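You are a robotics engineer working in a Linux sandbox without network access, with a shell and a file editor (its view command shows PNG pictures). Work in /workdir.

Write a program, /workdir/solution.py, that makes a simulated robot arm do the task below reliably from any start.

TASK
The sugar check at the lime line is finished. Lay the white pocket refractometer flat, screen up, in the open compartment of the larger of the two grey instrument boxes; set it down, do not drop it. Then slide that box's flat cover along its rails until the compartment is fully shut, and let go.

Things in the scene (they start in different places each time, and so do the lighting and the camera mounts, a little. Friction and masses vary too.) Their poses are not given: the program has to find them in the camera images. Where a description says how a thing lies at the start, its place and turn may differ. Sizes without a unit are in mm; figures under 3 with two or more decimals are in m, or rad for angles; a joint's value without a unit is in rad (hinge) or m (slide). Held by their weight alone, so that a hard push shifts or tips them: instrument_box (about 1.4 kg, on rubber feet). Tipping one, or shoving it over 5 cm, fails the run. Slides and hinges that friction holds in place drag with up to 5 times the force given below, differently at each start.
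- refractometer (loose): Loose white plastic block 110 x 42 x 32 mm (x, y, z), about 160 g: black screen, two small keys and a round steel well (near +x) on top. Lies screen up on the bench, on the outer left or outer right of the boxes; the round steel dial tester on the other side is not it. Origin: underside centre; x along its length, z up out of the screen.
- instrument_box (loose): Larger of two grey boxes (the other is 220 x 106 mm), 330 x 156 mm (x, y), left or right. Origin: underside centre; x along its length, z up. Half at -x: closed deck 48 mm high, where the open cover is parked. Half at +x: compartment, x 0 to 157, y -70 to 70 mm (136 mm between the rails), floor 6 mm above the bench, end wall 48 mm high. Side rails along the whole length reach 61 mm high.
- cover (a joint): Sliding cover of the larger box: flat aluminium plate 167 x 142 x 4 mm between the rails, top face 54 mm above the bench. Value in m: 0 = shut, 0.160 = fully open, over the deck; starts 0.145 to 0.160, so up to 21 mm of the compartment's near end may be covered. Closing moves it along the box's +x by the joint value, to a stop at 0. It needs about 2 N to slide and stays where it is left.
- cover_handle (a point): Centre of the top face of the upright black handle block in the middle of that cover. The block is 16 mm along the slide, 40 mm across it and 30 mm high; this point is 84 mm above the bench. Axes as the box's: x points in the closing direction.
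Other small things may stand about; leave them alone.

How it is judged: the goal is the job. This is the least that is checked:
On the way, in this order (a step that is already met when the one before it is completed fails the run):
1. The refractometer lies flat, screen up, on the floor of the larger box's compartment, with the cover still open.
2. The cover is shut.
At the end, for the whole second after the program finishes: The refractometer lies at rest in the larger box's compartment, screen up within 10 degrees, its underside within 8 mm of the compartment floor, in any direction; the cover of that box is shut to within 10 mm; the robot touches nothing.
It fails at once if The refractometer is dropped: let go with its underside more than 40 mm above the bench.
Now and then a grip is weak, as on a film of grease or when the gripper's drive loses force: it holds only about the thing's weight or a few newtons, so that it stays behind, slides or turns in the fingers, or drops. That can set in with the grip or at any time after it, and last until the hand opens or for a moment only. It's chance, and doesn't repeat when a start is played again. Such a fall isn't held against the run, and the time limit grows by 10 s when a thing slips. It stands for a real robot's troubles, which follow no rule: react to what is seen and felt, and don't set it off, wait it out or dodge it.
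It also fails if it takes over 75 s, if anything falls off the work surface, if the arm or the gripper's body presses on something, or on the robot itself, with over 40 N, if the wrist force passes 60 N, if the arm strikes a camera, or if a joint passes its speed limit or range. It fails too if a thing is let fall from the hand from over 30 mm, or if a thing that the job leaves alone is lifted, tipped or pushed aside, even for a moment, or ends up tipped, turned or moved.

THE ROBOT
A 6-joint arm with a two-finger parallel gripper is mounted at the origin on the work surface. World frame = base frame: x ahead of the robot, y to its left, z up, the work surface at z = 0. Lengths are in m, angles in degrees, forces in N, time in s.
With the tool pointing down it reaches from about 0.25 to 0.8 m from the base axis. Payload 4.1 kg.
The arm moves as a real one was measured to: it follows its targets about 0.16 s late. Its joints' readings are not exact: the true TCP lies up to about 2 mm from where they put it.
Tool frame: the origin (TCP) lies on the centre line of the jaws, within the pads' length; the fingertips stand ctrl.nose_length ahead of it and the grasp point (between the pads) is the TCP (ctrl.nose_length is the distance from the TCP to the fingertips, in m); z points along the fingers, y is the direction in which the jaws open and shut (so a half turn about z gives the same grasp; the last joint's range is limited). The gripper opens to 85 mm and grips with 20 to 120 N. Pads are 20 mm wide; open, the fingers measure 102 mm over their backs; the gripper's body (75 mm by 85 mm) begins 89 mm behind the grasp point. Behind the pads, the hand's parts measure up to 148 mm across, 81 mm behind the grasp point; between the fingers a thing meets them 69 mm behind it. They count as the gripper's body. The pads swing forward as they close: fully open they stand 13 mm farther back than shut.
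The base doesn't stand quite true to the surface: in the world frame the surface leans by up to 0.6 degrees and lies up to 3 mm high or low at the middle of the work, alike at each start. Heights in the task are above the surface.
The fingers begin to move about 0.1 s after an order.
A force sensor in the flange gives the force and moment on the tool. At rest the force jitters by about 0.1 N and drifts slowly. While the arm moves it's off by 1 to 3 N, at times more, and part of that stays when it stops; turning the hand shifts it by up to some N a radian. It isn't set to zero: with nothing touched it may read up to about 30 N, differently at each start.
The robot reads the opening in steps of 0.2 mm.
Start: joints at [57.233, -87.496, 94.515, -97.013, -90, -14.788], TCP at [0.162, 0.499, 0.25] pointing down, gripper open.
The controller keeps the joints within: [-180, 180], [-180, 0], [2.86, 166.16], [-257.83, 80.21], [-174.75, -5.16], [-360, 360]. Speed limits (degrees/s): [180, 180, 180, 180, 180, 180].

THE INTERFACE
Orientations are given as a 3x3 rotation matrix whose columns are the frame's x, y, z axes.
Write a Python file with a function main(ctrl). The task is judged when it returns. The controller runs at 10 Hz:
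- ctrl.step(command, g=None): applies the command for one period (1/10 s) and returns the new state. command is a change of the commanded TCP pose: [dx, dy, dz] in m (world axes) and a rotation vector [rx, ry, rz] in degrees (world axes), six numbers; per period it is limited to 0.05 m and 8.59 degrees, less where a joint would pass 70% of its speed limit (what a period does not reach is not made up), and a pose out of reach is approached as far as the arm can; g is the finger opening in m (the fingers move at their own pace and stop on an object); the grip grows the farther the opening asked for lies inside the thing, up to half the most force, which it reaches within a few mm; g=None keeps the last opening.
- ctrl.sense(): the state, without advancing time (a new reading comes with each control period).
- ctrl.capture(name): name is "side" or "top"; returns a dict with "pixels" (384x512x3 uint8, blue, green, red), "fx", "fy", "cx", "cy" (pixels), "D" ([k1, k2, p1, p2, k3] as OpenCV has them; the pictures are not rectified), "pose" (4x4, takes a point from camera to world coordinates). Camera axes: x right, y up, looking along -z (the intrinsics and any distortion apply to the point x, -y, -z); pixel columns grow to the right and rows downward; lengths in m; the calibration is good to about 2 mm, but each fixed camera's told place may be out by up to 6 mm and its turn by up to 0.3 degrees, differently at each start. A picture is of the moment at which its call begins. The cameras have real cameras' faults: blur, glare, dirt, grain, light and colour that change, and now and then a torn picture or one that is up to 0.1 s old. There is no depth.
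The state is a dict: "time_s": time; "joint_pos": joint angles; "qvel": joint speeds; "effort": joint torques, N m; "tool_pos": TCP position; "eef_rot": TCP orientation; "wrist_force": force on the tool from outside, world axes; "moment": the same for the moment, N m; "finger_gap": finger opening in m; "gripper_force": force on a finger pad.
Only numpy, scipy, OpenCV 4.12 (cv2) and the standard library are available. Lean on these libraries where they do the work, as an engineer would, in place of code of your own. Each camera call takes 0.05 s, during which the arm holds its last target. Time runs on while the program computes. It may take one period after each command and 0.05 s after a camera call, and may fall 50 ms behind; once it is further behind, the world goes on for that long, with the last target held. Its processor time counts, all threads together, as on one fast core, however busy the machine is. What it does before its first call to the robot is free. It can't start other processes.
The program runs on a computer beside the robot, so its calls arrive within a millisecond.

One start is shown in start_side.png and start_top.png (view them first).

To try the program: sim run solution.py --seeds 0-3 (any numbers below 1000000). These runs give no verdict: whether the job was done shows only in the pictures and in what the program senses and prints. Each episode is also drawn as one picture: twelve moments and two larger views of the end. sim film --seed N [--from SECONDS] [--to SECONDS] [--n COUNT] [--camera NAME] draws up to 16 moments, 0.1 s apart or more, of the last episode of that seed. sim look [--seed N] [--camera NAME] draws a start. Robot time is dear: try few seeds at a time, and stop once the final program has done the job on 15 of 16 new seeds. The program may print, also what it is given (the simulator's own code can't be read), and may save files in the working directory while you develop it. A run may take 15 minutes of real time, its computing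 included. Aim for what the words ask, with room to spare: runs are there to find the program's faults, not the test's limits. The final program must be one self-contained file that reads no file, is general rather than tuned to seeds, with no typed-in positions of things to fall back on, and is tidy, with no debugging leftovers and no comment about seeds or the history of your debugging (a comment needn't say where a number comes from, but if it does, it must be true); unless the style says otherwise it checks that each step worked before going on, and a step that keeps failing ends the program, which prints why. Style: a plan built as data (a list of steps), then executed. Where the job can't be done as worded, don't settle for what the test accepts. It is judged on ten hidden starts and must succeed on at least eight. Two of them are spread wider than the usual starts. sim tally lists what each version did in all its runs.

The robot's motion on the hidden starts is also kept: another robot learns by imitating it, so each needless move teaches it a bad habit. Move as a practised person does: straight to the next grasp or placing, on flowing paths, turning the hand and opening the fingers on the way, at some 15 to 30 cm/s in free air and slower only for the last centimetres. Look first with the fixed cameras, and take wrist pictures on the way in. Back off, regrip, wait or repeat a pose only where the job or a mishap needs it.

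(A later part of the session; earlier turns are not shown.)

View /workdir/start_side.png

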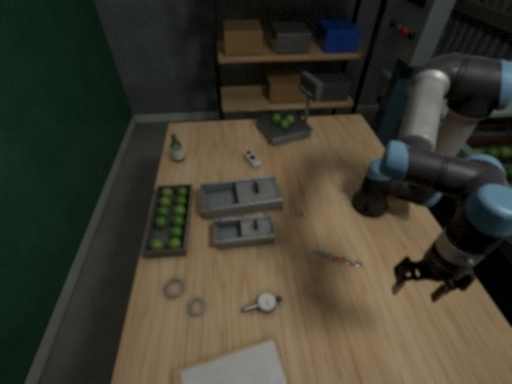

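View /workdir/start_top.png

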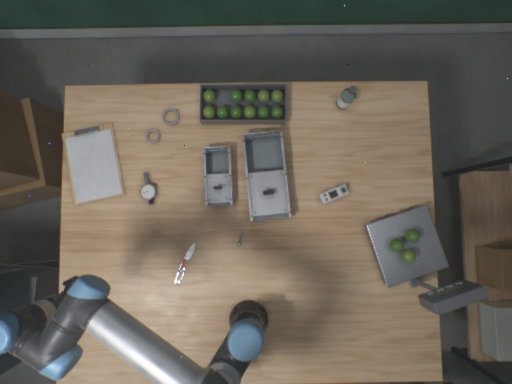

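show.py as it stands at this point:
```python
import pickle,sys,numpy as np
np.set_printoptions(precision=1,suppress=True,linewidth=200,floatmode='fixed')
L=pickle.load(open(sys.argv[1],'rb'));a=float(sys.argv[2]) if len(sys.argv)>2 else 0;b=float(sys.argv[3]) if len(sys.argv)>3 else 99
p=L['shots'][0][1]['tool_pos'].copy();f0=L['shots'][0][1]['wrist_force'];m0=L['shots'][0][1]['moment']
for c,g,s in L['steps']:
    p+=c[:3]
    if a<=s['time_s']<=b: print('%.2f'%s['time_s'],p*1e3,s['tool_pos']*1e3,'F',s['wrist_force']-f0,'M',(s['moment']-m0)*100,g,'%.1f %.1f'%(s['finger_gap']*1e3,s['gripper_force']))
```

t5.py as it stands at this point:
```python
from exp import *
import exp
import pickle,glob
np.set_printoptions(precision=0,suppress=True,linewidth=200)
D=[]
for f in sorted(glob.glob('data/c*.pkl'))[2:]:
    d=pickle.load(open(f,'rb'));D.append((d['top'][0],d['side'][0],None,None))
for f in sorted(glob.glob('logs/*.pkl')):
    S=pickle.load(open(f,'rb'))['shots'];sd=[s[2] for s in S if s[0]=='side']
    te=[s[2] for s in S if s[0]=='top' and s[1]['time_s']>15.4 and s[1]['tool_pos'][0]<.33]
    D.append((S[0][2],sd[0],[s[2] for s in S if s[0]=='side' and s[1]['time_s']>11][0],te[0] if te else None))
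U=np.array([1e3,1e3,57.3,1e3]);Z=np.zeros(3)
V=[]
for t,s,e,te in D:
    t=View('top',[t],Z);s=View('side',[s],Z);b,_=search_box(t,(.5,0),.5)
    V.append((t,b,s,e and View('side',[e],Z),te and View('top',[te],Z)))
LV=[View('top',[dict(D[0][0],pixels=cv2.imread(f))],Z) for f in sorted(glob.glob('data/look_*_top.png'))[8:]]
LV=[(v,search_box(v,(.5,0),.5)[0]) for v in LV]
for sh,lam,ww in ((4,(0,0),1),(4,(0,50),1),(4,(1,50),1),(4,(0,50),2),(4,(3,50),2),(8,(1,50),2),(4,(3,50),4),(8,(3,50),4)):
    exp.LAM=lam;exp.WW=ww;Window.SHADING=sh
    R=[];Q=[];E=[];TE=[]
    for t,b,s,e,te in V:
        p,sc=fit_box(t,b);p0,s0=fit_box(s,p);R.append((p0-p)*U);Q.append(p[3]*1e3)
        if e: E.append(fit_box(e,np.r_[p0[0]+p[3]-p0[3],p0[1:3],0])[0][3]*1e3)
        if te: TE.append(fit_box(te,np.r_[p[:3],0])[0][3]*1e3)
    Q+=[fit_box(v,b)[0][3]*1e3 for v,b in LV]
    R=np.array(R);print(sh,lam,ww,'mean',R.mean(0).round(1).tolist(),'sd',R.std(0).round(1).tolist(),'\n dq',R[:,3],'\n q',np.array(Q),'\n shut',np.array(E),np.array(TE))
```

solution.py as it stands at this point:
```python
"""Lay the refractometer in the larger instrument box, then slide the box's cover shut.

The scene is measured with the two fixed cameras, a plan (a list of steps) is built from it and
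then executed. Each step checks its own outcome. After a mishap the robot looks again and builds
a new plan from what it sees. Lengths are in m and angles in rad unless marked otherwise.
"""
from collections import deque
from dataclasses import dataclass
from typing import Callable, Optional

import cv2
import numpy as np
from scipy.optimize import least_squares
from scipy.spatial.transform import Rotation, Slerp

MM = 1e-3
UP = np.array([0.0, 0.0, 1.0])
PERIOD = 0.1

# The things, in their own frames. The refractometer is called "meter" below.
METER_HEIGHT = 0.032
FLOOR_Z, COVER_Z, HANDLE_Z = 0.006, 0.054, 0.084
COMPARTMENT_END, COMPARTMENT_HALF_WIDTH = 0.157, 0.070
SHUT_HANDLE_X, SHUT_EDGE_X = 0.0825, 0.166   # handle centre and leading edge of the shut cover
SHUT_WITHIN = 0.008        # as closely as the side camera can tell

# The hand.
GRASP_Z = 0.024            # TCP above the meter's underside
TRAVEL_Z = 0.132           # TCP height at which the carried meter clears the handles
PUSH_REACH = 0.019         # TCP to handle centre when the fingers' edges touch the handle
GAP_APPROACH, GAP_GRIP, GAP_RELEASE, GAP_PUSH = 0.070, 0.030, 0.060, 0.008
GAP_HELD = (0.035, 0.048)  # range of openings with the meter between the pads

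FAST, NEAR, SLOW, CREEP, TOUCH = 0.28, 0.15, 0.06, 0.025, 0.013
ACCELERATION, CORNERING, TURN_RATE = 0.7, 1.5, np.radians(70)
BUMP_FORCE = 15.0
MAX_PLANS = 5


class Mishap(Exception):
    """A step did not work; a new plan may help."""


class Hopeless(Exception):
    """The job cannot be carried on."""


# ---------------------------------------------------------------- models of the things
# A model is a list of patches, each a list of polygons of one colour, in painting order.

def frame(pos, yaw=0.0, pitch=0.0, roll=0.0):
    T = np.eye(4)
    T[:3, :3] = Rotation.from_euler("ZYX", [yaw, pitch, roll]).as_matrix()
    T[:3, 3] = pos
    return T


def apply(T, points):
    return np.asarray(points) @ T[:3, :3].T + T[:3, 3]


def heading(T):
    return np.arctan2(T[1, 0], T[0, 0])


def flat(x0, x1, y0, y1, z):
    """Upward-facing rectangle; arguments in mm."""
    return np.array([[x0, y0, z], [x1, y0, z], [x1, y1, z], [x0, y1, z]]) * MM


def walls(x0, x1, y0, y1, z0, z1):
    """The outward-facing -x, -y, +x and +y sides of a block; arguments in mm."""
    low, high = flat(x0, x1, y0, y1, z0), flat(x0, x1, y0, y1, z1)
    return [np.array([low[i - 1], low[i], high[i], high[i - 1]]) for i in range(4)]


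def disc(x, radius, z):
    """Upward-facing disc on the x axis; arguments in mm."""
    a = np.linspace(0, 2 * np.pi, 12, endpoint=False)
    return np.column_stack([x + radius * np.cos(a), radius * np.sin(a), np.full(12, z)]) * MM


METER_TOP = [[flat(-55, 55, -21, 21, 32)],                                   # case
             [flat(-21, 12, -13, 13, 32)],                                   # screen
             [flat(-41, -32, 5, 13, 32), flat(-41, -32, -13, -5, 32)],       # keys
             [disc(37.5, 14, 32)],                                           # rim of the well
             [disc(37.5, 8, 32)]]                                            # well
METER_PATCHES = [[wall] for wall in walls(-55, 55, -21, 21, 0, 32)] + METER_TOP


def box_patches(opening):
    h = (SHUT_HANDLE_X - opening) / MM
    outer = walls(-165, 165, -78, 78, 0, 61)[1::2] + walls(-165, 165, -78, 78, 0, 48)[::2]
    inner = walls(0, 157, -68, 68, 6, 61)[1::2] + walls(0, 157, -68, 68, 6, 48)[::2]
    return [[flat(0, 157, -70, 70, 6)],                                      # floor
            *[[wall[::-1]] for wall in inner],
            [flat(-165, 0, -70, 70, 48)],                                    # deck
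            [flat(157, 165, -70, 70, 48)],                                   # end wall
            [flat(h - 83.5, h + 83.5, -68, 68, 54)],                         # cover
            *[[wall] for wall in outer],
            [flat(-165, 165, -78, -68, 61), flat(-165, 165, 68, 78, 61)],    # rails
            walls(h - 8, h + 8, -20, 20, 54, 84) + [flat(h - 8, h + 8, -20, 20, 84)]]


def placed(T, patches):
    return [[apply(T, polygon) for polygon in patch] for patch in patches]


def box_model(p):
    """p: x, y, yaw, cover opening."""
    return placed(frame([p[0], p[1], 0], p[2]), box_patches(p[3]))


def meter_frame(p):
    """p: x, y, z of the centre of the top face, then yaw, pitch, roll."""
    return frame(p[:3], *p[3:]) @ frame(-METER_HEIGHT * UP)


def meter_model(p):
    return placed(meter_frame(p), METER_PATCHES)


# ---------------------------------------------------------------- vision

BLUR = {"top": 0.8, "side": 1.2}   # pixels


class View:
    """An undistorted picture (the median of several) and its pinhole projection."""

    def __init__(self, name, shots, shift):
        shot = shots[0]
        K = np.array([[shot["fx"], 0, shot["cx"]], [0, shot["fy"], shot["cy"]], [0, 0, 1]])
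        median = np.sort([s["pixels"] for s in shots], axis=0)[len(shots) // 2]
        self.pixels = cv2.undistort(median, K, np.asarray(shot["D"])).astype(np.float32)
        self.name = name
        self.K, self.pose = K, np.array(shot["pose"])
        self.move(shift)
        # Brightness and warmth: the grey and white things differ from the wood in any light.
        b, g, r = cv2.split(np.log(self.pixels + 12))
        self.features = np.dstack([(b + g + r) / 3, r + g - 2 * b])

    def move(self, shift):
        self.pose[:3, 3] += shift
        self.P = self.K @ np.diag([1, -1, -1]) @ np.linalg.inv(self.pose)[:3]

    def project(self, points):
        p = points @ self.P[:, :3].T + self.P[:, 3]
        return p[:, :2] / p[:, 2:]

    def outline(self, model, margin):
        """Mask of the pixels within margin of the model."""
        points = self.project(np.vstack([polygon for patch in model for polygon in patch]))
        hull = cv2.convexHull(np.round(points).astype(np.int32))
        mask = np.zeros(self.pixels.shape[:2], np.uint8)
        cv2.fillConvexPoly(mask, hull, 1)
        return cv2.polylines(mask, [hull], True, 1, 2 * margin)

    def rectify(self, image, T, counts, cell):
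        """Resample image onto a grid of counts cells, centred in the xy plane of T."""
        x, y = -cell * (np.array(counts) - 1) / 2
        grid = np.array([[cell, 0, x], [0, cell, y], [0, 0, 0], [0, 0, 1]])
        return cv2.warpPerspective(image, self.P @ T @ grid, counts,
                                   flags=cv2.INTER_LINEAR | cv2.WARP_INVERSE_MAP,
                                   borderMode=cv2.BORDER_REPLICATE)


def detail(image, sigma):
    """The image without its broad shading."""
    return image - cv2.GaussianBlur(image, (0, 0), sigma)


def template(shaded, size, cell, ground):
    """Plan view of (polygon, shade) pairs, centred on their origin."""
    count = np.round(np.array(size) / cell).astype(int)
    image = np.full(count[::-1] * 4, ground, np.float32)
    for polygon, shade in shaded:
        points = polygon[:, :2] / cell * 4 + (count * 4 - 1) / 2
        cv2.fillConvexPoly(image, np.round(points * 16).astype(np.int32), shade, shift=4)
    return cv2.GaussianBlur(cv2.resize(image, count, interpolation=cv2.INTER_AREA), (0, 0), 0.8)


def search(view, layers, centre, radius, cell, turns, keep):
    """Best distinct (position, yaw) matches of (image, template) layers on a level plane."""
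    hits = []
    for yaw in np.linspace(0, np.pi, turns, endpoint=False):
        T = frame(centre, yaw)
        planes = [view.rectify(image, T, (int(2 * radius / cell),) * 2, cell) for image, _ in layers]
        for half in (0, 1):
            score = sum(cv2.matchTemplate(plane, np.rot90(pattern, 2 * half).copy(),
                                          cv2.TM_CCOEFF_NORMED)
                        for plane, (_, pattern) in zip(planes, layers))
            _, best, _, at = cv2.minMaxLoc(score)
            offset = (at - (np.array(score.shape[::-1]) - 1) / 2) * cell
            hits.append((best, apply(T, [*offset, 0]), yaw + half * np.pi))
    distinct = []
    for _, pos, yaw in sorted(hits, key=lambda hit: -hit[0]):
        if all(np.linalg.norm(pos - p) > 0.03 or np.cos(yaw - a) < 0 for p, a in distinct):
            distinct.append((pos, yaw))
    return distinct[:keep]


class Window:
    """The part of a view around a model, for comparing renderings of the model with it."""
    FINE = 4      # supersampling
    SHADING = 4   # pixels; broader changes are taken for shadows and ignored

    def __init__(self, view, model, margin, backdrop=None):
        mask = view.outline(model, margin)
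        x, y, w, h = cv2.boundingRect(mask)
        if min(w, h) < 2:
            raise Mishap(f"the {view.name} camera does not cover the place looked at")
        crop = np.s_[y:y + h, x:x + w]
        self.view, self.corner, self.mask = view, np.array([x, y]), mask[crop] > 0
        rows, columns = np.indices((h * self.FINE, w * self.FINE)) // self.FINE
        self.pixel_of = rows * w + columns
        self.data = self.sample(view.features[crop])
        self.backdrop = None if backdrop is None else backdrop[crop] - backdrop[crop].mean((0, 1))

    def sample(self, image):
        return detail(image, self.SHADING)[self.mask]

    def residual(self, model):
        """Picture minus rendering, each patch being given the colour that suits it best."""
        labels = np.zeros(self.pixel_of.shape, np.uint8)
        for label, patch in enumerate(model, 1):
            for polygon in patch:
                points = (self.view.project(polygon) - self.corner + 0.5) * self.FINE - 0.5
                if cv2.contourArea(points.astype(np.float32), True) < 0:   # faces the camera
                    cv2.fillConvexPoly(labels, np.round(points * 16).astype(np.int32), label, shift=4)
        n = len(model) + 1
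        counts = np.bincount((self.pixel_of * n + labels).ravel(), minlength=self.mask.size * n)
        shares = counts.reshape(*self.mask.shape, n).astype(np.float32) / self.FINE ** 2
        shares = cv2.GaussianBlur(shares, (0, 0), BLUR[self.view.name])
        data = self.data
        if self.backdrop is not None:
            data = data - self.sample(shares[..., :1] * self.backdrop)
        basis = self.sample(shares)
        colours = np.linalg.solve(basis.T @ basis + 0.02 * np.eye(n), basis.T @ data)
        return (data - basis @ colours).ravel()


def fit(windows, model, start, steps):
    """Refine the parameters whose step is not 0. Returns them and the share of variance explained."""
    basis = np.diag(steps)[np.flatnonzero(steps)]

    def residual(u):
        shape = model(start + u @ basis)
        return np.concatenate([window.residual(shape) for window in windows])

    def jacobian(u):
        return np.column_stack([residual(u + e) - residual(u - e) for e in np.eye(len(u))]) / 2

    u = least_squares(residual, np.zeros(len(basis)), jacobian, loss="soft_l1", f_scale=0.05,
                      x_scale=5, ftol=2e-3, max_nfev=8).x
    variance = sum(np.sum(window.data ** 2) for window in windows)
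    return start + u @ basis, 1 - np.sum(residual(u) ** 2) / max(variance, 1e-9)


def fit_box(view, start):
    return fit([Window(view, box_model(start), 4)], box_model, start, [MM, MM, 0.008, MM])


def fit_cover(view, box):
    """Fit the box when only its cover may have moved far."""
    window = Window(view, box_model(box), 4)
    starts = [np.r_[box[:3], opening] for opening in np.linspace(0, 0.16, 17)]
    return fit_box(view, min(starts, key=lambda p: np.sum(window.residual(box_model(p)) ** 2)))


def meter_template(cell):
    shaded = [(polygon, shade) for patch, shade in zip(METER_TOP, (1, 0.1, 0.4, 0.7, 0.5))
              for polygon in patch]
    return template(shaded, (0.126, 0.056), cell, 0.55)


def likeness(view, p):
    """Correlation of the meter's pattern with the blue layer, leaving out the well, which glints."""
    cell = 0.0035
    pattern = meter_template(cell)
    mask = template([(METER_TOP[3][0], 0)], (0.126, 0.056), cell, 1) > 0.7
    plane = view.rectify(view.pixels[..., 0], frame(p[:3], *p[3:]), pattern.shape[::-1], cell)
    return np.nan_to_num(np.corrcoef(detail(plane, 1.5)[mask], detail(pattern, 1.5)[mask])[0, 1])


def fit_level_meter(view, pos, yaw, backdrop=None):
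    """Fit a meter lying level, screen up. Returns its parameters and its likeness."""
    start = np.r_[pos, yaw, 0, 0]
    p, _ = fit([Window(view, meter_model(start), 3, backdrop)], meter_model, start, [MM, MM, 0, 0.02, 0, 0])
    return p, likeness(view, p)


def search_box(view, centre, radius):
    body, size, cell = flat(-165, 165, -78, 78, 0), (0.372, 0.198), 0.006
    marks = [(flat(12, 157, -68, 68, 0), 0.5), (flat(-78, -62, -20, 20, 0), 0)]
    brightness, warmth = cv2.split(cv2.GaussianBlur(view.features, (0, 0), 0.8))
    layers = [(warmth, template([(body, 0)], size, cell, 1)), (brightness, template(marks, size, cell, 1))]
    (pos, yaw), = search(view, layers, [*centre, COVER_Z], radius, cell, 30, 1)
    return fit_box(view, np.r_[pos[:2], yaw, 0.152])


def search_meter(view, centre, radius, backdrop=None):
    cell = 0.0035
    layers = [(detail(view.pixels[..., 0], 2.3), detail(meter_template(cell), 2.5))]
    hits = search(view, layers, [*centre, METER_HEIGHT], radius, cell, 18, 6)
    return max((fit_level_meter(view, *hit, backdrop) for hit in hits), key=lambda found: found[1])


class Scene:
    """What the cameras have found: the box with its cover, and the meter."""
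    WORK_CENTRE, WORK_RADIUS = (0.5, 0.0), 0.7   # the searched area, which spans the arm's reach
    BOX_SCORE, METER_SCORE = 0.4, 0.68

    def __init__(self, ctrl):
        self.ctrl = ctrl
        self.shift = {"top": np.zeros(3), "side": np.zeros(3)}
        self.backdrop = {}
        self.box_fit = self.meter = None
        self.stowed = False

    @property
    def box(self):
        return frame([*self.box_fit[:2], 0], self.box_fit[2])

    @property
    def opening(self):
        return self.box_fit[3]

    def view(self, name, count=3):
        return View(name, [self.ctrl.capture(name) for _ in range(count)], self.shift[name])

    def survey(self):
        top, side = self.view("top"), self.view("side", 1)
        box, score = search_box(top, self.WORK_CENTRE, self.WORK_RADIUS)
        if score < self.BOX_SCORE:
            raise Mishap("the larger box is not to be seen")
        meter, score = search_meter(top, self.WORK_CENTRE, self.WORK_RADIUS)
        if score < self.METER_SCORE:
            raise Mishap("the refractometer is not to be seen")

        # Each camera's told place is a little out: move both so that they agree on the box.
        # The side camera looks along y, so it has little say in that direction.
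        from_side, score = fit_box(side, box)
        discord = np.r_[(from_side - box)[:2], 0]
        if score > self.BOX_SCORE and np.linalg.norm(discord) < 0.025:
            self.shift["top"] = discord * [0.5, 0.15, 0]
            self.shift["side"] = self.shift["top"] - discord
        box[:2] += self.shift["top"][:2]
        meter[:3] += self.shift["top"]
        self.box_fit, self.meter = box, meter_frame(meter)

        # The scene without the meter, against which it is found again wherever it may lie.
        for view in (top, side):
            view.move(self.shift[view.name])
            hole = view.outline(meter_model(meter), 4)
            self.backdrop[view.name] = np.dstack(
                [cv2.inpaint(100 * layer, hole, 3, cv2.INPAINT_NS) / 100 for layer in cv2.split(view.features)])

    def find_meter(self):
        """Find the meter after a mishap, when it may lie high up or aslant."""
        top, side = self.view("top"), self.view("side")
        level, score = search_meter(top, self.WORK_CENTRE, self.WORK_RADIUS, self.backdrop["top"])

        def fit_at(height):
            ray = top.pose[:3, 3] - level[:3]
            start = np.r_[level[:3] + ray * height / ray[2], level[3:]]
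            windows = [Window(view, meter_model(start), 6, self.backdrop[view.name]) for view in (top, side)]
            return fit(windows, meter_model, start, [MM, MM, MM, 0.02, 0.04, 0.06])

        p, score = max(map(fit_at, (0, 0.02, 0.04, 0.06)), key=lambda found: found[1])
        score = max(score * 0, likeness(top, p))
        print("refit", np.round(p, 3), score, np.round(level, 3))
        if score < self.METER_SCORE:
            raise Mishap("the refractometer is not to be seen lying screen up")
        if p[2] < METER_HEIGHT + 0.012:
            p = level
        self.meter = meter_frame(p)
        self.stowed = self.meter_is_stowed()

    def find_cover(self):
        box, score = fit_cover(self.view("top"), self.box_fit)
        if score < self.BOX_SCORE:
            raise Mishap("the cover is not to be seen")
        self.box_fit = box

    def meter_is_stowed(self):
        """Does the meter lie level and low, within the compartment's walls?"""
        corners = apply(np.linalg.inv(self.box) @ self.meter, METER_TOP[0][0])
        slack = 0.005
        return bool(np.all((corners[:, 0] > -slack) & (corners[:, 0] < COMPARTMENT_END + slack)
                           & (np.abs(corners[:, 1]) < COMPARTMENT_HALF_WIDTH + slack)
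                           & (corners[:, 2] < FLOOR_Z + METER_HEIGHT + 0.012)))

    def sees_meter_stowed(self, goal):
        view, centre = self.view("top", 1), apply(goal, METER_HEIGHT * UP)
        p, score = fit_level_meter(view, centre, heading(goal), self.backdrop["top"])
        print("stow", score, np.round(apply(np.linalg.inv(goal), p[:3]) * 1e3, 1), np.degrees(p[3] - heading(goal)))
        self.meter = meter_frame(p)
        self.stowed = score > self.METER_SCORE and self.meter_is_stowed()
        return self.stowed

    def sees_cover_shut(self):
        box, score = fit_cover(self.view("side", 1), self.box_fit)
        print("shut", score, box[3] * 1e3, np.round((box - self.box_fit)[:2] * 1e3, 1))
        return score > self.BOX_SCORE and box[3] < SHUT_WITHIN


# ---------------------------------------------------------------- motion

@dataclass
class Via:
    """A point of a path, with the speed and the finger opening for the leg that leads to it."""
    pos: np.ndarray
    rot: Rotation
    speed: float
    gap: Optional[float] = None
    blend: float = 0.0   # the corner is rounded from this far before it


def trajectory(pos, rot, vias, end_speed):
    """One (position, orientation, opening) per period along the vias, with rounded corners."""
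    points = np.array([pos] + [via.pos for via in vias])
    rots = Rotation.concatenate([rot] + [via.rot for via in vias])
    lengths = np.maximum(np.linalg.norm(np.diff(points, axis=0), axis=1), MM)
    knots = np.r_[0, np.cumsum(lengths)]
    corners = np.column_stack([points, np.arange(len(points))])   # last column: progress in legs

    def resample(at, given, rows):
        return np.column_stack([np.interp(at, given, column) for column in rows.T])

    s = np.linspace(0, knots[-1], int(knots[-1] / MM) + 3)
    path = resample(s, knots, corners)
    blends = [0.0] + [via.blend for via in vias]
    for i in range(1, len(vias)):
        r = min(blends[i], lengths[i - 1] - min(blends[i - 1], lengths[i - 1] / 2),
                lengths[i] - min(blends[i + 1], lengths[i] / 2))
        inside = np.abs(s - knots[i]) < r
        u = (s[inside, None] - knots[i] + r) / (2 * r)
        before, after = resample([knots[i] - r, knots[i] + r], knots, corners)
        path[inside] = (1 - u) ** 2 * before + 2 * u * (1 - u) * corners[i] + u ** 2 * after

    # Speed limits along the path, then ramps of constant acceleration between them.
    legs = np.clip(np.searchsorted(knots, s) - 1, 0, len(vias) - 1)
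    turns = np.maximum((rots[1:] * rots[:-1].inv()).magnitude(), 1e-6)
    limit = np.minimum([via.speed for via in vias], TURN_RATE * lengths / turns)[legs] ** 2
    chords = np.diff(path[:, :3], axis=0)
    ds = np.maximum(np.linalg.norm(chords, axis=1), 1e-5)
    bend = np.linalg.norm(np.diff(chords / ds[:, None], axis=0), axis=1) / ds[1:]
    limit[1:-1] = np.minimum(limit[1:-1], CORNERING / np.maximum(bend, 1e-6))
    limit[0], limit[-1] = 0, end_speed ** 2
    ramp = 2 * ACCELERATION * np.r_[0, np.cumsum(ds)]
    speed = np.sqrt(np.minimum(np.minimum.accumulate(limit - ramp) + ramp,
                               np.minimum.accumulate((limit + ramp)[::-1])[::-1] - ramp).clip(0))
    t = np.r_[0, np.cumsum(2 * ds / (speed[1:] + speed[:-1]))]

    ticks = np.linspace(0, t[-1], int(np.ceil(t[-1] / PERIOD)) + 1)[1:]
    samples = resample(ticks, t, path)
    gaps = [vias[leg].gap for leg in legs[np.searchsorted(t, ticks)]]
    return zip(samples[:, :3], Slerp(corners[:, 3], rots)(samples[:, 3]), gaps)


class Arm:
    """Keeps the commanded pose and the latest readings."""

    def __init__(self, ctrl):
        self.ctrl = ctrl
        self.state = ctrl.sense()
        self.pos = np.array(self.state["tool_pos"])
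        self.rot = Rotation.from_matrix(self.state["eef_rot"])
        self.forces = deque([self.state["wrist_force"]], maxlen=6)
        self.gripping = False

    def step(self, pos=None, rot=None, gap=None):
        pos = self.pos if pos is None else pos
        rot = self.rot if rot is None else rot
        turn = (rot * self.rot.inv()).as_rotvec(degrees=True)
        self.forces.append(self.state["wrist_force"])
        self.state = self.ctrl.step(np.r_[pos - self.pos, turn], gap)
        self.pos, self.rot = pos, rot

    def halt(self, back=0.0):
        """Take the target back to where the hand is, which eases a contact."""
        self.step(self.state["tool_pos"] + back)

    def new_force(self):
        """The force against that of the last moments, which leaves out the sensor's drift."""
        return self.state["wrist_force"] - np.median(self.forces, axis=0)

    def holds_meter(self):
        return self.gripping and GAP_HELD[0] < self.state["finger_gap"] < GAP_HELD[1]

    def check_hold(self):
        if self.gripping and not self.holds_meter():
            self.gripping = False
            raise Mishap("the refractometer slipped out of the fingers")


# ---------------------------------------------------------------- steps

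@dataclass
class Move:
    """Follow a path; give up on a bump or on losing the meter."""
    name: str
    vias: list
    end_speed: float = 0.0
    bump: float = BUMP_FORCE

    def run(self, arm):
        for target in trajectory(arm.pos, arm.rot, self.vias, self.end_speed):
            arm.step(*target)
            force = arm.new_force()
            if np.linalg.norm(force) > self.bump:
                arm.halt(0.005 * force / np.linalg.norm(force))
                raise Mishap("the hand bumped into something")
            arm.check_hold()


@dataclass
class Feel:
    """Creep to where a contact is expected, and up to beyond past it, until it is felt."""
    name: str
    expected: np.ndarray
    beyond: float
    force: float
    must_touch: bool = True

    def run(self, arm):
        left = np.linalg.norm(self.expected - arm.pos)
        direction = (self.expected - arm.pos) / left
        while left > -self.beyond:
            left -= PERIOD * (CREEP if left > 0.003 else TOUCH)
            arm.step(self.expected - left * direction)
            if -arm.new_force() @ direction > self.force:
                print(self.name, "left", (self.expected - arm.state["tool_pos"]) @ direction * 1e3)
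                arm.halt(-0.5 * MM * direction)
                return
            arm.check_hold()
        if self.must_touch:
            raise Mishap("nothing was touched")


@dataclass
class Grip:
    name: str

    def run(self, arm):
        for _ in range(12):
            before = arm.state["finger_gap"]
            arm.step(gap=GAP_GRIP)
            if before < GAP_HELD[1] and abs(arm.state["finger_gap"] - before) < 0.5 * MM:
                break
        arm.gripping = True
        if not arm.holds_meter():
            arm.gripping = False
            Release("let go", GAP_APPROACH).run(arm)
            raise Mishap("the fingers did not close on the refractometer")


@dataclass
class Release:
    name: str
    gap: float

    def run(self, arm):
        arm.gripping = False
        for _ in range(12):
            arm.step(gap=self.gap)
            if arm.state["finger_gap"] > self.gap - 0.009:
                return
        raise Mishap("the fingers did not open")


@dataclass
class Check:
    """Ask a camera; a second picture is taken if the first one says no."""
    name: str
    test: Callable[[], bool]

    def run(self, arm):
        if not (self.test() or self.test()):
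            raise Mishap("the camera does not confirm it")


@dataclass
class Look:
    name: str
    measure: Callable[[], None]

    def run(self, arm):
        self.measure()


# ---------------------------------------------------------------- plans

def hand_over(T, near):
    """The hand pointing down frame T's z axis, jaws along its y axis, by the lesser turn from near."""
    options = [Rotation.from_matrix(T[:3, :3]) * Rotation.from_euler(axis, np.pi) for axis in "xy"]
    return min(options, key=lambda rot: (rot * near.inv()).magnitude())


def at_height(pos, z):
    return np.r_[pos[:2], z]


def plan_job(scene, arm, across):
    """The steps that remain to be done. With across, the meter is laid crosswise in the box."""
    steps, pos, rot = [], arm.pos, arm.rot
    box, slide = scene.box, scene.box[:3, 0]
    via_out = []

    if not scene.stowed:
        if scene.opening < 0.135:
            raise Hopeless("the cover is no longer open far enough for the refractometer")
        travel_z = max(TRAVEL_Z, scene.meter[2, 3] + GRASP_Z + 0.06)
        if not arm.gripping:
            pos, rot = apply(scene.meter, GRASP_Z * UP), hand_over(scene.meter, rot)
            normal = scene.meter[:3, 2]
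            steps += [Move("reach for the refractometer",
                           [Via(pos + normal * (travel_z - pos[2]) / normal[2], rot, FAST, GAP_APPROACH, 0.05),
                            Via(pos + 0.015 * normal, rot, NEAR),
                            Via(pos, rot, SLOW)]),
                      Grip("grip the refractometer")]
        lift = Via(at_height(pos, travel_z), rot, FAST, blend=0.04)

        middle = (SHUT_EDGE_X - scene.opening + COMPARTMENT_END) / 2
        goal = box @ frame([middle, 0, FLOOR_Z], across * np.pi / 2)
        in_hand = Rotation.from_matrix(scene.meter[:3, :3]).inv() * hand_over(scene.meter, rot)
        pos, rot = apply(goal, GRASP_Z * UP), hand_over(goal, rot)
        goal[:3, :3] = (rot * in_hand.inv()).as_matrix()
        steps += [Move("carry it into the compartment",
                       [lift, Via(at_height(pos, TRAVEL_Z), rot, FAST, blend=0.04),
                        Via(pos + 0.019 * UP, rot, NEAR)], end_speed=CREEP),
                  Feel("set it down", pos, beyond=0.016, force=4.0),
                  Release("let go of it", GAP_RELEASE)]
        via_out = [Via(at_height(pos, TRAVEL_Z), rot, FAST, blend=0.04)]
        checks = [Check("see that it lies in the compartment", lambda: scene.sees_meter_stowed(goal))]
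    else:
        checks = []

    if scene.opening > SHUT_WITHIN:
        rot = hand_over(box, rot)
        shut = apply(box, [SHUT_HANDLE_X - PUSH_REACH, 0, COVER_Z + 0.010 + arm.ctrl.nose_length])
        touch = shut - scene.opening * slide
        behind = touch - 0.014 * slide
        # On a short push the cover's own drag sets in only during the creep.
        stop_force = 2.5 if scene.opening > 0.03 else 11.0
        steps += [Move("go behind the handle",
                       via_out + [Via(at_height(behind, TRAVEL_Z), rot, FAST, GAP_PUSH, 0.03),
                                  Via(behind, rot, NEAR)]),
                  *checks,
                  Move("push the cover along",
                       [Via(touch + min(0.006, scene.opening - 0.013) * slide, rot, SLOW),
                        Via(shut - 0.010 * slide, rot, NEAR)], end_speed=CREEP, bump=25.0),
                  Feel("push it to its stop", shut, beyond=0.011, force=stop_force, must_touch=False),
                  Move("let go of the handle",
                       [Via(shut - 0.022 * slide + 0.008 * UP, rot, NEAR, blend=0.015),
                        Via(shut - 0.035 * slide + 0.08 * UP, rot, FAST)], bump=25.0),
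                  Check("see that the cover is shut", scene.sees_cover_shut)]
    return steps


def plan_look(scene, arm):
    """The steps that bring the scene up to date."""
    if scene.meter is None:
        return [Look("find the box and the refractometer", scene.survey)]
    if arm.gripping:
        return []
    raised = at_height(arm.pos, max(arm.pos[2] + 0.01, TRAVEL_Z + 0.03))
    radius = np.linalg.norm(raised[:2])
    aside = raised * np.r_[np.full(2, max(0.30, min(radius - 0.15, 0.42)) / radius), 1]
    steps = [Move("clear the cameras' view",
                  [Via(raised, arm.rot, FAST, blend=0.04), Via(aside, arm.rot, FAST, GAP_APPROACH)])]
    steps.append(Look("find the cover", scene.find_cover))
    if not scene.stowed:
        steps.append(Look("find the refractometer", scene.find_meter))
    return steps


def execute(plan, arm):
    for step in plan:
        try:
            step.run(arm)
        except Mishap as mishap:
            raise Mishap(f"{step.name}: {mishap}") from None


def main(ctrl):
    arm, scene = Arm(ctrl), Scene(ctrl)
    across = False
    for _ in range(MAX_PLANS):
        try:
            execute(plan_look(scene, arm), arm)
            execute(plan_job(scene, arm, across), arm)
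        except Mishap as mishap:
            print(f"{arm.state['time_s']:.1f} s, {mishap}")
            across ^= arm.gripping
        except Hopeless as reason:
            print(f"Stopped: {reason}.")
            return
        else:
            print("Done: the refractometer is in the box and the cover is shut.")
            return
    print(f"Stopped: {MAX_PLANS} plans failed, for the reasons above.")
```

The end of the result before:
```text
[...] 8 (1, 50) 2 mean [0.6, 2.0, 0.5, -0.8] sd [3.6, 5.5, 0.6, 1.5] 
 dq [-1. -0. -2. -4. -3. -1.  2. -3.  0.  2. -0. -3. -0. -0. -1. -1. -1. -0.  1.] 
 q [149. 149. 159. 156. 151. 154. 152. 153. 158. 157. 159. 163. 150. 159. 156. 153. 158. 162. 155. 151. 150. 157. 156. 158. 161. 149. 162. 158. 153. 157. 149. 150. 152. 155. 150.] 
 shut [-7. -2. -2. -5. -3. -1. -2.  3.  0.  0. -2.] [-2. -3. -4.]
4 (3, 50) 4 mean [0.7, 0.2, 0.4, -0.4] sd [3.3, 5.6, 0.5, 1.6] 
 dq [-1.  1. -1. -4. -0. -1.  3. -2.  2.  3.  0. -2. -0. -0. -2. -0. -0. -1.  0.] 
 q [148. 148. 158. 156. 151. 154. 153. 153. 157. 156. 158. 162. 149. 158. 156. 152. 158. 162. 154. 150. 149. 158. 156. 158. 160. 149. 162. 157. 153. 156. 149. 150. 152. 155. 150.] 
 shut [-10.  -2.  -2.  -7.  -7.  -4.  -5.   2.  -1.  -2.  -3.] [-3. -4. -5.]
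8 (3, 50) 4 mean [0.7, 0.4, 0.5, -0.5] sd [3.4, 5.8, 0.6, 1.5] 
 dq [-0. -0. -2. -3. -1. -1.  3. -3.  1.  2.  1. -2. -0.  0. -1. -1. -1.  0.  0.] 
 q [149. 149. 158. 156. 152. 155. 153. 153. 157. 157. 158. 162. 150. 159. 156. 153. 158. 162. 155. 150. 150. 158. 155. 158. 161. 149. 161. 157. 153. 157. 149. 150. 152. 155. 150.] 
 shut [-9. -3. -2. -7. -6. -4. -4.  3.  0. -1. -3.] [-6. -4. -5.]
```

```bash
cd /workdir; python3 - <<'E'
s=open('solution.py').read()
def rep(a,b):
    global s
    assert s.count(a)==1,a
    s=s.replace(a,b)
def between(a,b,new):
    global s
    i=s.index(a);j=s.index(b,i);s=s[:i]+new+s[j:]
between('def fit_cover','def meter_template','')
rep('SHUT_WITHIN = 0.008        # as closely as the side camera can tell','FULLY_OPEN, SHUT_WITHIN = 0.160, 0.007')
rep('''(0, 0), BLUR''','''(0, 0), BLUR''')
rep('''        discord = np.r_[(from_side - box)[:2], 0]
''','''        discord = handle_of(from_side) - handle_of(box)
''')
rep('''def meter_frame(p):''','''def handle_of(p):
    return apply(frame([p[0], p[1], 0], p[2]), [SHUT_HANDLE_X - p[3], 0, HANDLE_Z])


def dragged(p, distance, opening):
    """The box p, moved along its x axis and with another opening."""
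    return np.r_[p[0] + distance * np.cos(p[2]), p[1] + distance * np.sin(p[2]), p[2], opening]


def meter_frame(p):''')
rep('so that they agree on the box.','so that they agree on the handle.')
rep('''        box[:2] += self.shift["top"][:2]
''','''        box[:2] += self.shift["top"][:2]
        if box[3] > FULLY_OPEN:   # the cover shows more sharply than the box's ends
            box = dragged(box, FULLY_OPEN - box[3], FULLY_OPEN)
''')
between('    def find_cover','    def meter_is_stowed','''    def find_cover(self):
        """Find the cover after a push, which may have dragged the box along."""
        view = self.view("top")
        starts = [dragged(self.box_fit, distance, opening)
                  for distance in np.arange(0, 0.041, 0.008) for opening in np.linspace(0, FULLY_OPEN, 17)]
        window = Window(view, box_model(starts[0]) + box_model(starts[-1]), 4)
        starts.sort(key=lambda p: np.sum(window.residual(box_model(p)) ** 2))
        box, score = best(fit_box(view, start) for start in starts[:4])
        if score < self.BOX_SCORE:
            raise Mishap("the cover is not to be seen")
        self.box_fit = box

''')
rep('''        box, score = fit_cover(self.view("side", 1), self.box_fit)
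''','''        view = self.view("side", 1)
        box, score = best(fit_box(view, dragged(self.box_fit, 0, opening)) for opening in (0, FULLY_OPEN))
''')
rep('''def fit_box(''','''def best(fits):
    return max(fits, key=lambda found: found[1])


def fit_box(''')
rep('max((fit_level_meter(view, *hit, backdrop) for hit in hits), key=lambda found: found[1])','best(fit_level_meter(view, *hit, backdrop) for hit in hits)')
rep('max(map(fit_at, (0, 0.02, 0.04, 0.06)), key=lambda found: found[1])','best(map(fit_at, (0, 0.02, 0.04, 0.06)))')
rep('''            _, best, _, at = cv2.minMaxLoc(score)''','''            _, peak, _, at = cv2.minMaxLoc(score)''')
rep('hits.append((best,','hits.append((peak,')
rep('''    must_touch: bool = True
''','')
rep('''        if self.must_touch:
            raise Mishap("nothing was touched")''','''        raise Mishap("no contact was felt")''')
between('        shut = apply(box','    return steps\n\n\ndef plan_look','''        # The push slopes down a little. The fingers' friction on the handle then loads the
        # box's feet, so that the box stays put even when the cover is stiff.
        shut = apply(box, [SHUT_HANDLE_X - PUSH_REACH, 0, COVER_Z + 0.009 + arm.ctrl.nose_length])
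        touch = shut - scene.opening * slide + 0.006 * UP
        behind = touch - 0.014 * slide + 0.002 * UP
        # On a short push the cover's own drag sets in only during the creep.
        stop_force = 2.5 if scene.opening > 0.03 else 12.0
        steps += [Move("go behind the handle",
                       via_out + [Via(at_height(behind, TRAVEL_Z), rot, FAST, GAP_PUSH, 0.03),
                                  Via(behind, rot, NEAR)]),
                  *checks,
                  Move("push the cover along",
                       [Via(touch + min(0.006, scene.opening - 0.013) * slide - MM * UP, rot, SLOW),
                        Via(shut - 0.010 * slide + 1.5 * MM * UP, rot, NEAR)], end_speed=CREEP, bump=25.0),
                  Feel("push it to its stop", shut, beyond=0.010, force=stop_force),
                  Move("let go of the handle",
                       [Via(shut - 0.022 * slide + 0.008 * UP, rot, NEAR, blend=0.015),
                        Via(shut - 0.035 * slide + 0.08 * UP, rot, FAST)], bump=25.0),
                  Check("see that the cover is shut", scene.sees_cover_shut)]
''')
between('    radius = np.linalg.norm(raised','def execute','''    radius = np.linalg.norm(raised[:2])
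    back = 0.30 if scene.stowed else np.clip(radius - 0.18, 0.30, 0.42)
    steps = []
    if radius > back + 0.01:
        aside = at_height(raised * back / radius, raised[2])
        steps.append(Move("clear the cameras' view",
                          [Via(raised, arm.rot, FAST, blend=0.04), Via(aside, arm.rot, FAST, GAP_APPROACH)],
                          bump=25.0))
    if scene.stowed:
        return steps + [Look("find the cover", scene.find_cover)]
    return steps + [Look("find the refractometer", scene.find_meter)]


''')
open('solution.py','w').write(s)
E
cat solution.py wrap.txt > dev.py; sim run dev.py --seeds 7,11-14;  python3 show.py logs/498202.pkl 9 13
```

```text
seed 7: ran (13.63 s, 0.53 s of it while the program computed)
  peaks (forces smoothed over 0.04 s; joint_speed as a share of its limit): {'wrist_N': 17.99, 'joint_speed': 0.38}
  printed:
    set it down left 1.179789926139891
    stow 0.9094806381167294 [-0.5 -0.5 32. ] 0.03004959421429202
    push it to its stop left 1.454728240951031
    shut 0.5257791033495692 -3.584997271777387 [-2.2  1.1]
    Done: the refractometer is in the box and the cover is shut.
    logs/498202.pkl
seed 11: ran (15.29 s, 0.59 s of it while the program computed)
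  peaks (forces smoothed over 0.04 s; joint_speed as a share of its limit): {'wrist_N': 28.57, 'joint_speed': 0.29}
  printed:
    set it down left -0.30946954361676593
    stow 0.9042368001805831 [-1.8 -1.6 32. ] 0.0270184864710936
    push it to its stop left 1.1345740348665894
    shut 0.5780699863125028 -3.7826112213809733 [-2.2 -0.1]
    Done: the refractometer is in the box and the cover is shut.
    logs/035093.pkl
seed 12: ran (16.59 s, 1.09 s of it while the program computed)
  peaks (forces smoothed over 0.04 s; joint_speed as a share of its limit): {'wrist_N': 23.09, 'joint_speed': 0.38}
  printed:
    set it down left 1.9570237566869653
    stow 0.8920802615184559 [ 7.3  7.5 32. ] 0.09082918299440101
    push it to its stop left 1.4850221324667856
    shut 0.7707416207877883 171.14305682162546 [ 1.4 -0.4]
    shut 0.7671701698166495 167.25331401924493 [ 1.  -0.9]
    12.8 s, see that the cover is shut: the camera does not confirm it
    Done: the refractometer is in the box and the cover is shut.
    logs/840750.pkl
seed 13: ran (13.63 s, 0.53 s of it while the program computed)
  peaks (forces smoothed over 0.04 s; joint_speed as a share of its limit): {'wrist_N': 20.81, 'joint_speed': 0.43}
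  printed:
    set it down left 1.389858156365064
    stow 0.9313863455787998 [-4.8 -5.9 32. ] 0.31403899326345525
    push it to its stop left 1.1578411803228374
    shut 0.5994953568993131 -2.601772762044211 [-1.6 -0.7]
    Done: the refractometer is in the box and the cover is shut.
    logs/202154.pkl
seed 14: ran (13.9 s, 0.5 s of it while the program computed)
  peaks (forces smoothed over 0.04 s; joint_speed as a share of its limit): {'wrist_N': 22.55, 'joint_speed': 0.38}
  printed:
    set it down left 1.3376859424788847
    stow 0.9186874950085233 [-9.9 -7.1 32. ] 0.06914547995190896
    push it to its stop left 4.512606922399197
    shut 0.5054804073429569 0.596266447217007 [-2.3 -0.8]
    Done: the refractometer is in the box and the cover is shut.
    logs/098390.pkl
seed 7 drawn, picture: /workdir/pics/film_27_7.png
seed 11 drawn, picture: /workdir/pics/film_27_11.png
seed 12 drawn, picture: /workdir/pics/film_27_12.png
seed 13 drawn, picture: /workdir/pics/film_27_13.png
seed 14 drawn, picture: /workdir/pics/film_27_14.png
5 run
9.00 [452.5 -31.7  93.1] [456.0 -32.1 109.2] F [-2.5  0.9  0.1] M [-0.4 14.3 13.8] None 8.1 0.0
9.10 [452.5 -31.7  90.0] [453.5 -31.8  99.1] F [-2.2  0.1 -1.2] M [-1.3  9.7 13.9] None 8.1 0.0
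9.25 [455.7 -32.0  89.5] [452.9 -31.7  91.8] F [-2.8  0.3 -0.2] M [-0.6 10.6 14.6] None 8.1 0.0
9.35 [461.4 -32.6  88.7] [454.9 -31.9  90.2] F [-3.0  0.2  0.2] M [-1.2 11.6 14.3] None 8.1 0.0
9.45 [467.1 -33.2  87.8] [459.0 -32.3  89.2] F [-3.7  0.2  0.2] M [-0.7 10.6 13.9] None 8.1 0.0
9.55 [472.9 -33.7  87.0] [464.3 -32.9  88.3] F [-2.7  0.9  0.4] M [-0.1  8.5 13.4] None 8.1 0.0
9.65 [482.8 -34.8  86.8] [469.9 -33.5  87.5] F [-11.1   1.0   7.4] M [ 16.2 234.1   9.8] None 8.1 3.8
9.75 [497.1 -36.2  86.4] [478.3 -34.4  87.1] F [-11.0   1.1   7.1] M [ 16.8 243.3   9.9] None 8.1 3.9
9.85 [511.5 -37.7  86.1] [490.2 -35.6  86.8] F [-10.4   1.4   7.4] M [ 20.8 241.2  10.2] None 8.1 4.0
9.95 [525.9 -39.1  85.7] [503.8 -37.0  86.5] F [-10.6   0.6   8.0] M [ 19.5 239.9  10.0] None 8.1 4.0
10.05 [540.3 -40.6  85.4] [518.0 -38.5  86.2] F [-10.7   1.0   7.1] M [ 14.5 240.3   9.6] None 8.1 4.0
10.15 [554.7 -42.1  85.0] [532.3 -40.0  85.9] F [-11.1   0.3   6.9] M [ 11.0 240.0   9.6] None 8.1 4.0
10.25 [569.1 -43.5  84.7] [546.7 -41.4  85.5] F [-10.9   1.2   7.2] M [  8.7 240.8  10.2] None 8.1 4.0
10.35 [583.5 -45.0  84.3] [561.2 -42.9  85.2] F [-11.4   1.0   6.5] M [  6.0 239.8  10.1] None 8.1 4.0
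10.45 [598.0 -46.5  84.0] [575.6 -44.4  84.8] F [-10.4   0.5   7.7] M [  6.2 240.6   9.5] None 8.1 4.0
10.55 [610.0 -47.7  83.7] [589.8 -45.8  84.5] F [-10.8  -0.1   8.4] M [  3.9 235.6  10.3] None 8.1 3.9
10.65 [615.7 -48.3  83.5] [602.3 -47.1  84.1] F [-10.4   0.9   8.0] M [  0.8 222.2  10.1] None 8.1 3.8
10.75 [618.1 -48.5  83.2] [610.7 -48.0  83.8] F [-10.4   0.2   6.8] M [ -3.4 217.1  10.0] None 8.1 3.7
10.85 [620.6 -48.8  82.8] [615.5 -48.4  83.5] F [-10.2   0.7   7.1] M [ -4.6 218.4   9.3] None 8.1 3.6
10.95 [623.1 -49.0  82.4] [618.6 -48.7  83.1] F [-9.8  0.4  6.6] M [ -2.6 219.3  10.1] None 8.1 3.6
11.05 [624.3 -49.2  82.2] [621.2 -49.0  82.8] F [-9.8  0.9  6.6] M [ -0.5 217.5   9.6] None 8.1 3.6
11.15 [625.6 -49.3  82.0] [623.1 -49.2  82.6] F [-10.1   0.5   6.8] M [ -0.0 217.7  10.1] None 8.1 3.6
11.25 [626.9 -49.4  81.8] [624.2 -49.3  82.4] F [-16.2   1.4  12.3] M [ 26.1 386.3   9.4] None 8.1 6.5
11.35 [623.7 -49.2  82.5] [625.3 -49.4  82.4] F [-14.9   1.2  12.1] M [ 30.2 359.9   9.8] None 8.1 6.2
11.45 [621.0 -48.9  83.5] [624.5 -49.3  82.5] F [-2.2 -0.2 -0.0] M [-1.8  3.3 15.1] None 8.1 0.0
11.55 [612.9 -48.1  87.0] [621.7 -49.0  83.3] F [-1.9 -0.5 -0.0] M [-3.0 -1.5 15.0] None 8.1 0.0
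11.65 [603.6 -47.0  97.1] [615.8 -48.4  86.1] F [-1.6  0.5 -0.8] M [-0.3  1.9 15.2] None 8.1 0.0
11.75 [599.1 -46.6 115.7] [608.2 -47.6  93.8] F [-2.8 -0.5 -1.1] M [-0.7 10.2 15.0] None 8.1 0.0
11.85 [595.5 -46.2 135.9] [602.3 -47.0 107.9] F [-2.2  0.3 -1.6] M [ 0.2  8.6 14.0] None 8.1 0.0
11.95 [592.9 -46.0 150.4] [598.2 -46.6 125.7] F [-1.9  0.5 -0.1] M [-0.5  7.2 14.3] None 8.1 0.0
12.05 [591.3 -45.8 159.1] [595.1 -46.3 141.6] F [-2.9  0.8  0.1] M [-0.2  8.3 14.3] None 8.1 0.0
12.15 [590.8 -45.7 162.0] [592.9 -46.0 152.9] F [-2.6  0.2  0.2] M [-1.1  7.9 14.1] None 8.1 0.0
```

```bash
cd /workdir; python3 - <<'E'
s=open('solution.py').read()
def rep(a,b):
    global s
    assert s.count(a)==1,a
    s=s.replace(a,b)
rep('''        box, score = best(fit_box(view, dragged(self.box_fit, 0, opening)) for opening in (0, FULLY_OPEN))
''','''        box, score = fit_box(view, dragged(self.box_fit, 0, 0))
        handle_has_moved = handle_darkness(view, box) > handle_darkness(view, dragged(box, 0, FULLY_OPEN))
        print(handle_darkness(view, box), handle_darkness(view, dragged(box, 0, FULLY_OPEN)))
''')
rep("return score > self.BOX_SCORE and box[3] < SHUT_WITHIN","return handle_has_moved and box[3] < SHUT_WITHIN")
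rep('''def meter_template''','''def handle_darkness(view, p):
    """How much darker the picture is at the handle of box p than before and behind it."""
    T = frame(handle_of(p) - (HANDLE_Z - COVER_Z) / 2 * UP, p[2])
    profile = view.rectify(view.features[..., 0], T, (13, 5), 0.005).mean(0)
    return np.mean(profile[[0, 1, -2, -1]]) - np.mean(profile[5:8])


def meter_template''')
rep("[0.5, 0.15, 0]","[0.5, 0.2, 0]")
rep('''        box, score = best(fit_box(view, start) for start in starts[:4])
''','''        fits = [fit_box(view, start) for start in starts[:6]]
        box, score = best((p, score * (handle_darkness(view, p) > 0.08)) for p, score in fits)
''')
open('solution.py','w').write(s)
E
cat > t6.py <<'E'
from solution import *
import pickle,glob
class C:
    def __init__(s,S): s.S=S
    def capture(s,n): return s.cur[n]
for f in sorted(glob.glob('logs/*.pkl')):
    S=pickle.load(open(f,'rb'))['shots'];c=C(S);sd=[s for s in S if s[0]=='side']
    c.cur={'top':S[0][2],'side':sd[0][2]};sc=Scene(c);sc.survey();print(f)
    print('  open->',sc.sees_cover_shut())
    c.cur['side']=[s for s in sd if s[1]['time_s']>11][0][2];print('  end->',sc.sees_cover_shut())
    b=sc.box_fit.copy();sc.find_cover();print('  top open',((sc.box_fit-b)*1e3).round(1));sc.box_fit=b
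    te=[s[2] for s in S if s[0]=='top' and s[1]['time_s']>13.4 and s[1]['tool_pos'][0]<.33]
    if te: c.cur['top']=te[0];sc.find_cover();print('  top shut',sc.box_fit[3])
E
OMP_NUM_THREADS=1 python3 t6.py | sed -E 's/([0-9]\.[0-9]{3})[0-9]+/\1/g' | tr '\n' ' ' | sed 's/logs/\nlogs/g'
cat > inj.txt <<'E'

_main2 = main
def main(ctrl):
    import os
    key = int(abs(ctrl.capture('top')['pose'][:3, 3].sum()) * 1e7) % 1000000
    delay = DELAYS[key % len(DELAYS)] if key not in FIXED else FIXED[key]
    st = {'n': 0, 'done': False, 'hold': 0}
    class W:
        nose_length = ctrl.nose_length
        sense = staticmethod(ctrl.sense); capture = staticmethod(ctrl.capture)
        def step(self, c, g=None):
            if not st['done'] and ctrl.sense()['gripper_force'] > 30:
                st['n'] += 1
                if st['n'] == delay: st['done'] = True; st['hold'] = 3; print('INJECT', delay, ctrl.sense()['time_s'], ctrl.sense()['tool_pos'])
            if st['hold']:
                st['hold'] -= 1; g = 0.043 if st['hold'] else 0.03
            return ctrl.step(c, g)
    _main2(W())
E
(cat solution.py wrap.txt inj.txt; echo 'DELAYS=[4];FIXED={498202:14,202154:4,98390:10}') > dev.py; sim run dev.py --seeds 7,13,14
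```

```text

logs/035093.pkl -0.014 0.388 shut 0.506 -9.984 [-0.1 -1.1]   open-> False 0.552 -0.006 shut 0.577 -3.402 [-1.9 -0.1]   end-> True   top open [-0.1 -0.1  1.   0.1] 
logs/051979.pkl -0.003 0.938 shut 0.551 -5.471 [ 0.3 -0.1]   open-> False 0.744 0.004 shut 0.606 -4.522 [-4.6 -1.6]   end-> True   top open [ 0.8  0.1 -0.3  0.9] 
logs/060058.pkl -0.015 0.677 shut 0.421 -0.734 [-0.   0.1]   open-> False 0.779 -0.006 shut 0.462 0.189 [2.7 0.4]   end-> True   top open [1.2 0.4 1.5 1.2] 
logs/098390.pkl 0.140 0.331 shut 0.424 -0.107 [-5.7 -4.3]   open-> False 0.589 0.020 shut 0.505 0.125 [-2.9 -1.3]   end-> True   top open [-0.2  0.  -0.  -0.2] 
logs/202154.pkl -0.009 0.113 shut 0.550 -2.092 [-1.7 -0.1]   open-> False 0.648 -0.006 shut 0.600 -2.299 [-1.6 -0.7]   end-> True   top open [-0.8  0.  -0.  -0.9] 
logs/475885.pkl -0.000 0.415 shut 0.639 -2.402 [-1.   0.3]   open-> False 0.492 -0.003 shut 0.693 -2.108 [ 3.2 -0.5]   end-> True   top open [ 5.1 -0.9  1.6  6.4] 
logs/498202.pkl -0.062 0.571 shut 0.493 -2.028 [-2.   1.3]   open-> False 0.548 -0.031 shut 0.525 -3.616 [-2.2  1.1]   end-> True   top open [ 8.6 -1.1 -0.1 10. ] 
logs/549253.pkl -0.075 0.273 shut 0.550 -3.787 [-1.  -0.2]   open-> False 0.658 0.007 shut 0.652 -0.422 [-1.6 -0.3]   end-> True   top open [-1.1 -0.   0.3 -1.1] 
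logs/667994.pkl -0.012 0.621 shut 0.510 -5.152 [-1.3 -0.6]   open-> False 0.693 0.007 shut 0.619 -1.803 [-1.4 -0.8]   end-> True   top open [ 7.1 -1.1  1.3  7. ] 
logs/753514.pkl -0.023 0.577 shut 0.470 -4.413 [-1.2  0.9]   open-> False 0.771 0.000 shut 0.657 -0.940 [-0.8  0.1]   end-> True   top open [ 1.1 -0.2 -0.3  0.7] 
logs/770839.pkl -0.099 0.499 shut 0.572 -4.911 [ 0.  -0.7]   open-> False 0.515 0.010 shut 0.651 3.123 [ 4.4 -2.9]   end-> True   top open [-0.3 -0.1 -0.5 -0.5]   top shut 0.002 
logs/830626.pkl 0.012 0.559 shut 0.559 -3.776 [-1.3  0.7]   open-> False 0.628 0.001 shut 0.683 0.201 [ 1.7 -0.6]   end-> True   top open [ 0.4 -0.   0.1  0.5] 
logs/840750.pkl -0.014 0.429 shut 0.678 -4.079 [ 0.  -1.8]   open-> False 0.259 0.014 shut 0.769 -4.877 [-4.2  0.4]   end-> True   top open [ 1.5 -0.1 -0.6  1.5]   top shut -0.001 
logs/885612.pkl -0.050 0.749 shut 0.447 -5.205 [-0.1 -0.7]   open-> False 0.853 -0.020 shut 0.510 0.210 [0.3 0.7]   end-> True   top open [ 6.4 -0.9 -0.6  6.8]   top shut -0.002 
logs/917228.pkl 0.008 0.364 shut 0.513 -3.803 [-1.  -0.3]   open-> False 0.471 -0.000 shut 0.642 -1.709 [ 1.6 -1.8]   end-> True   top open [ 0.1 -0.  -0.1  0.1] seed 7: ran (12.36 s, 3.11 s of it while the program computed)
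  peaks (forces smoothed over 0.04 s; joint_speed as a share of its limit): {'wrist_N': 12.51, 'joint_speed': 0.38}
  printed:
    INJECT 14 4.775 [0.49543497 0.20175283 0.13182609]
    5.2 s, carry it into the compartment: the refractometer slipped out of the fingers
    refit [ 0.7    0.38   0.068  5.553  0.462 -0.393] 0.28927132313018833 [0.718 0.4   0.032 5.41  0.    0.   ]
    6.4 s, find the refractometer: the refractometer is not to be seen lying screen up
    refit [ 0.69   0.38   0.091  2.179 -0.452  0.413] 0.2350829193066334 [0.715 0.409 0.032 2.087 0.    0.   ]
    8.2 s, find the refractometer: the refractometer is not to be seen lying screen up
    refit [ 0.7    0.38   0.073  5.568  0.448 -0.395] 0.2745561929072152 [0.719 0.4   0.032 5.412 0.    0.   ]
    8.2 s, find the refractometer: the refractometer is not to be seen lying screen up
    refit [ 0.702  0.381  0.065  5.584  0.414 -0.391] 0.29639272544023465 [0.718 0.4   0.032 5.413 0.    0.   ]
    8.2 s, find the refractometer: the refractometer is not to be seen lying screen up
    Stopped: 5 plans failed, for the reasons above.
    logs/498202.pkl
seed 13: ran (18.59 s, 1.04 s of it while the program computed)
  peaks (forces smoothed over 0.04 s; joint_speed as a share of its limit): {'wrist_N': 20.95, 'joint_speed': 0.43}
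  printed:
    INJECT 4 4.0 [0.48413543 0.31863395 0.02665198]
    4.4 s, carry it into the compartment: the refractometer slipped out of the fingers
    refit [ 0.487  0.323  0.034  2.498 -0.04   0.163] 0.8197371959948914 [0.487 0.324 0.032 2.485 0.    0.   ]
    set it down left 1.3977151212264531
    stow 0.923112066088599 [-5.5 -5.5 32. ] 0.27425097932657105
    push it to its stop left 1.3259600045762363
    0.641937 0.002978325
    shut 0.5962194470410193 -2.1571047789983004 [-1.3 -0.4]
    Done: the refractometer is in the box and the cover is shut.
    logs/202154.pkl
seed 14: ran (19.2 s, 0.95 s of it while the program computed)
  peaks (forces smoothed over 0.04 s; joint_speed as a share of its limit): {'wrist_N': 22.78, 'joint_speed': 0.38}
  printed:
    INJECT 10 4.4417 [0.45743249 0.29529076 0.1238488 ]
    4.8 s, carry it into the compartment: the refractometer slipped out of the fingers
    refit [ 0.5    0.26   0.042  3.359 -0.023  0.086] 0.9083448888087488 [0.5   0.263 0.032 3.354 0.    0.   ]
    set it down left 1.4771468516242072
    stow 0.9009227666123628 [-1.2 -7.8 32. ] 0.06820557510578282
    push it to its stop left 4.626608408418937
    0.5881133 0.024178028
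    shut 0.5049512017654112 0.05952528538318966 [-2.7 -1.1]
    Done: the refractometer is in the box and the cover is shut.
    logs/098390.pkl
seed 7 drawn, picture: /workdir/pics/film_30_7.png
seed 13 drawn, picture: /workdir/pics/film_30_13.png
seed 14 drawn, picture: /workdir/pics/film_30_14.png
3 run
```

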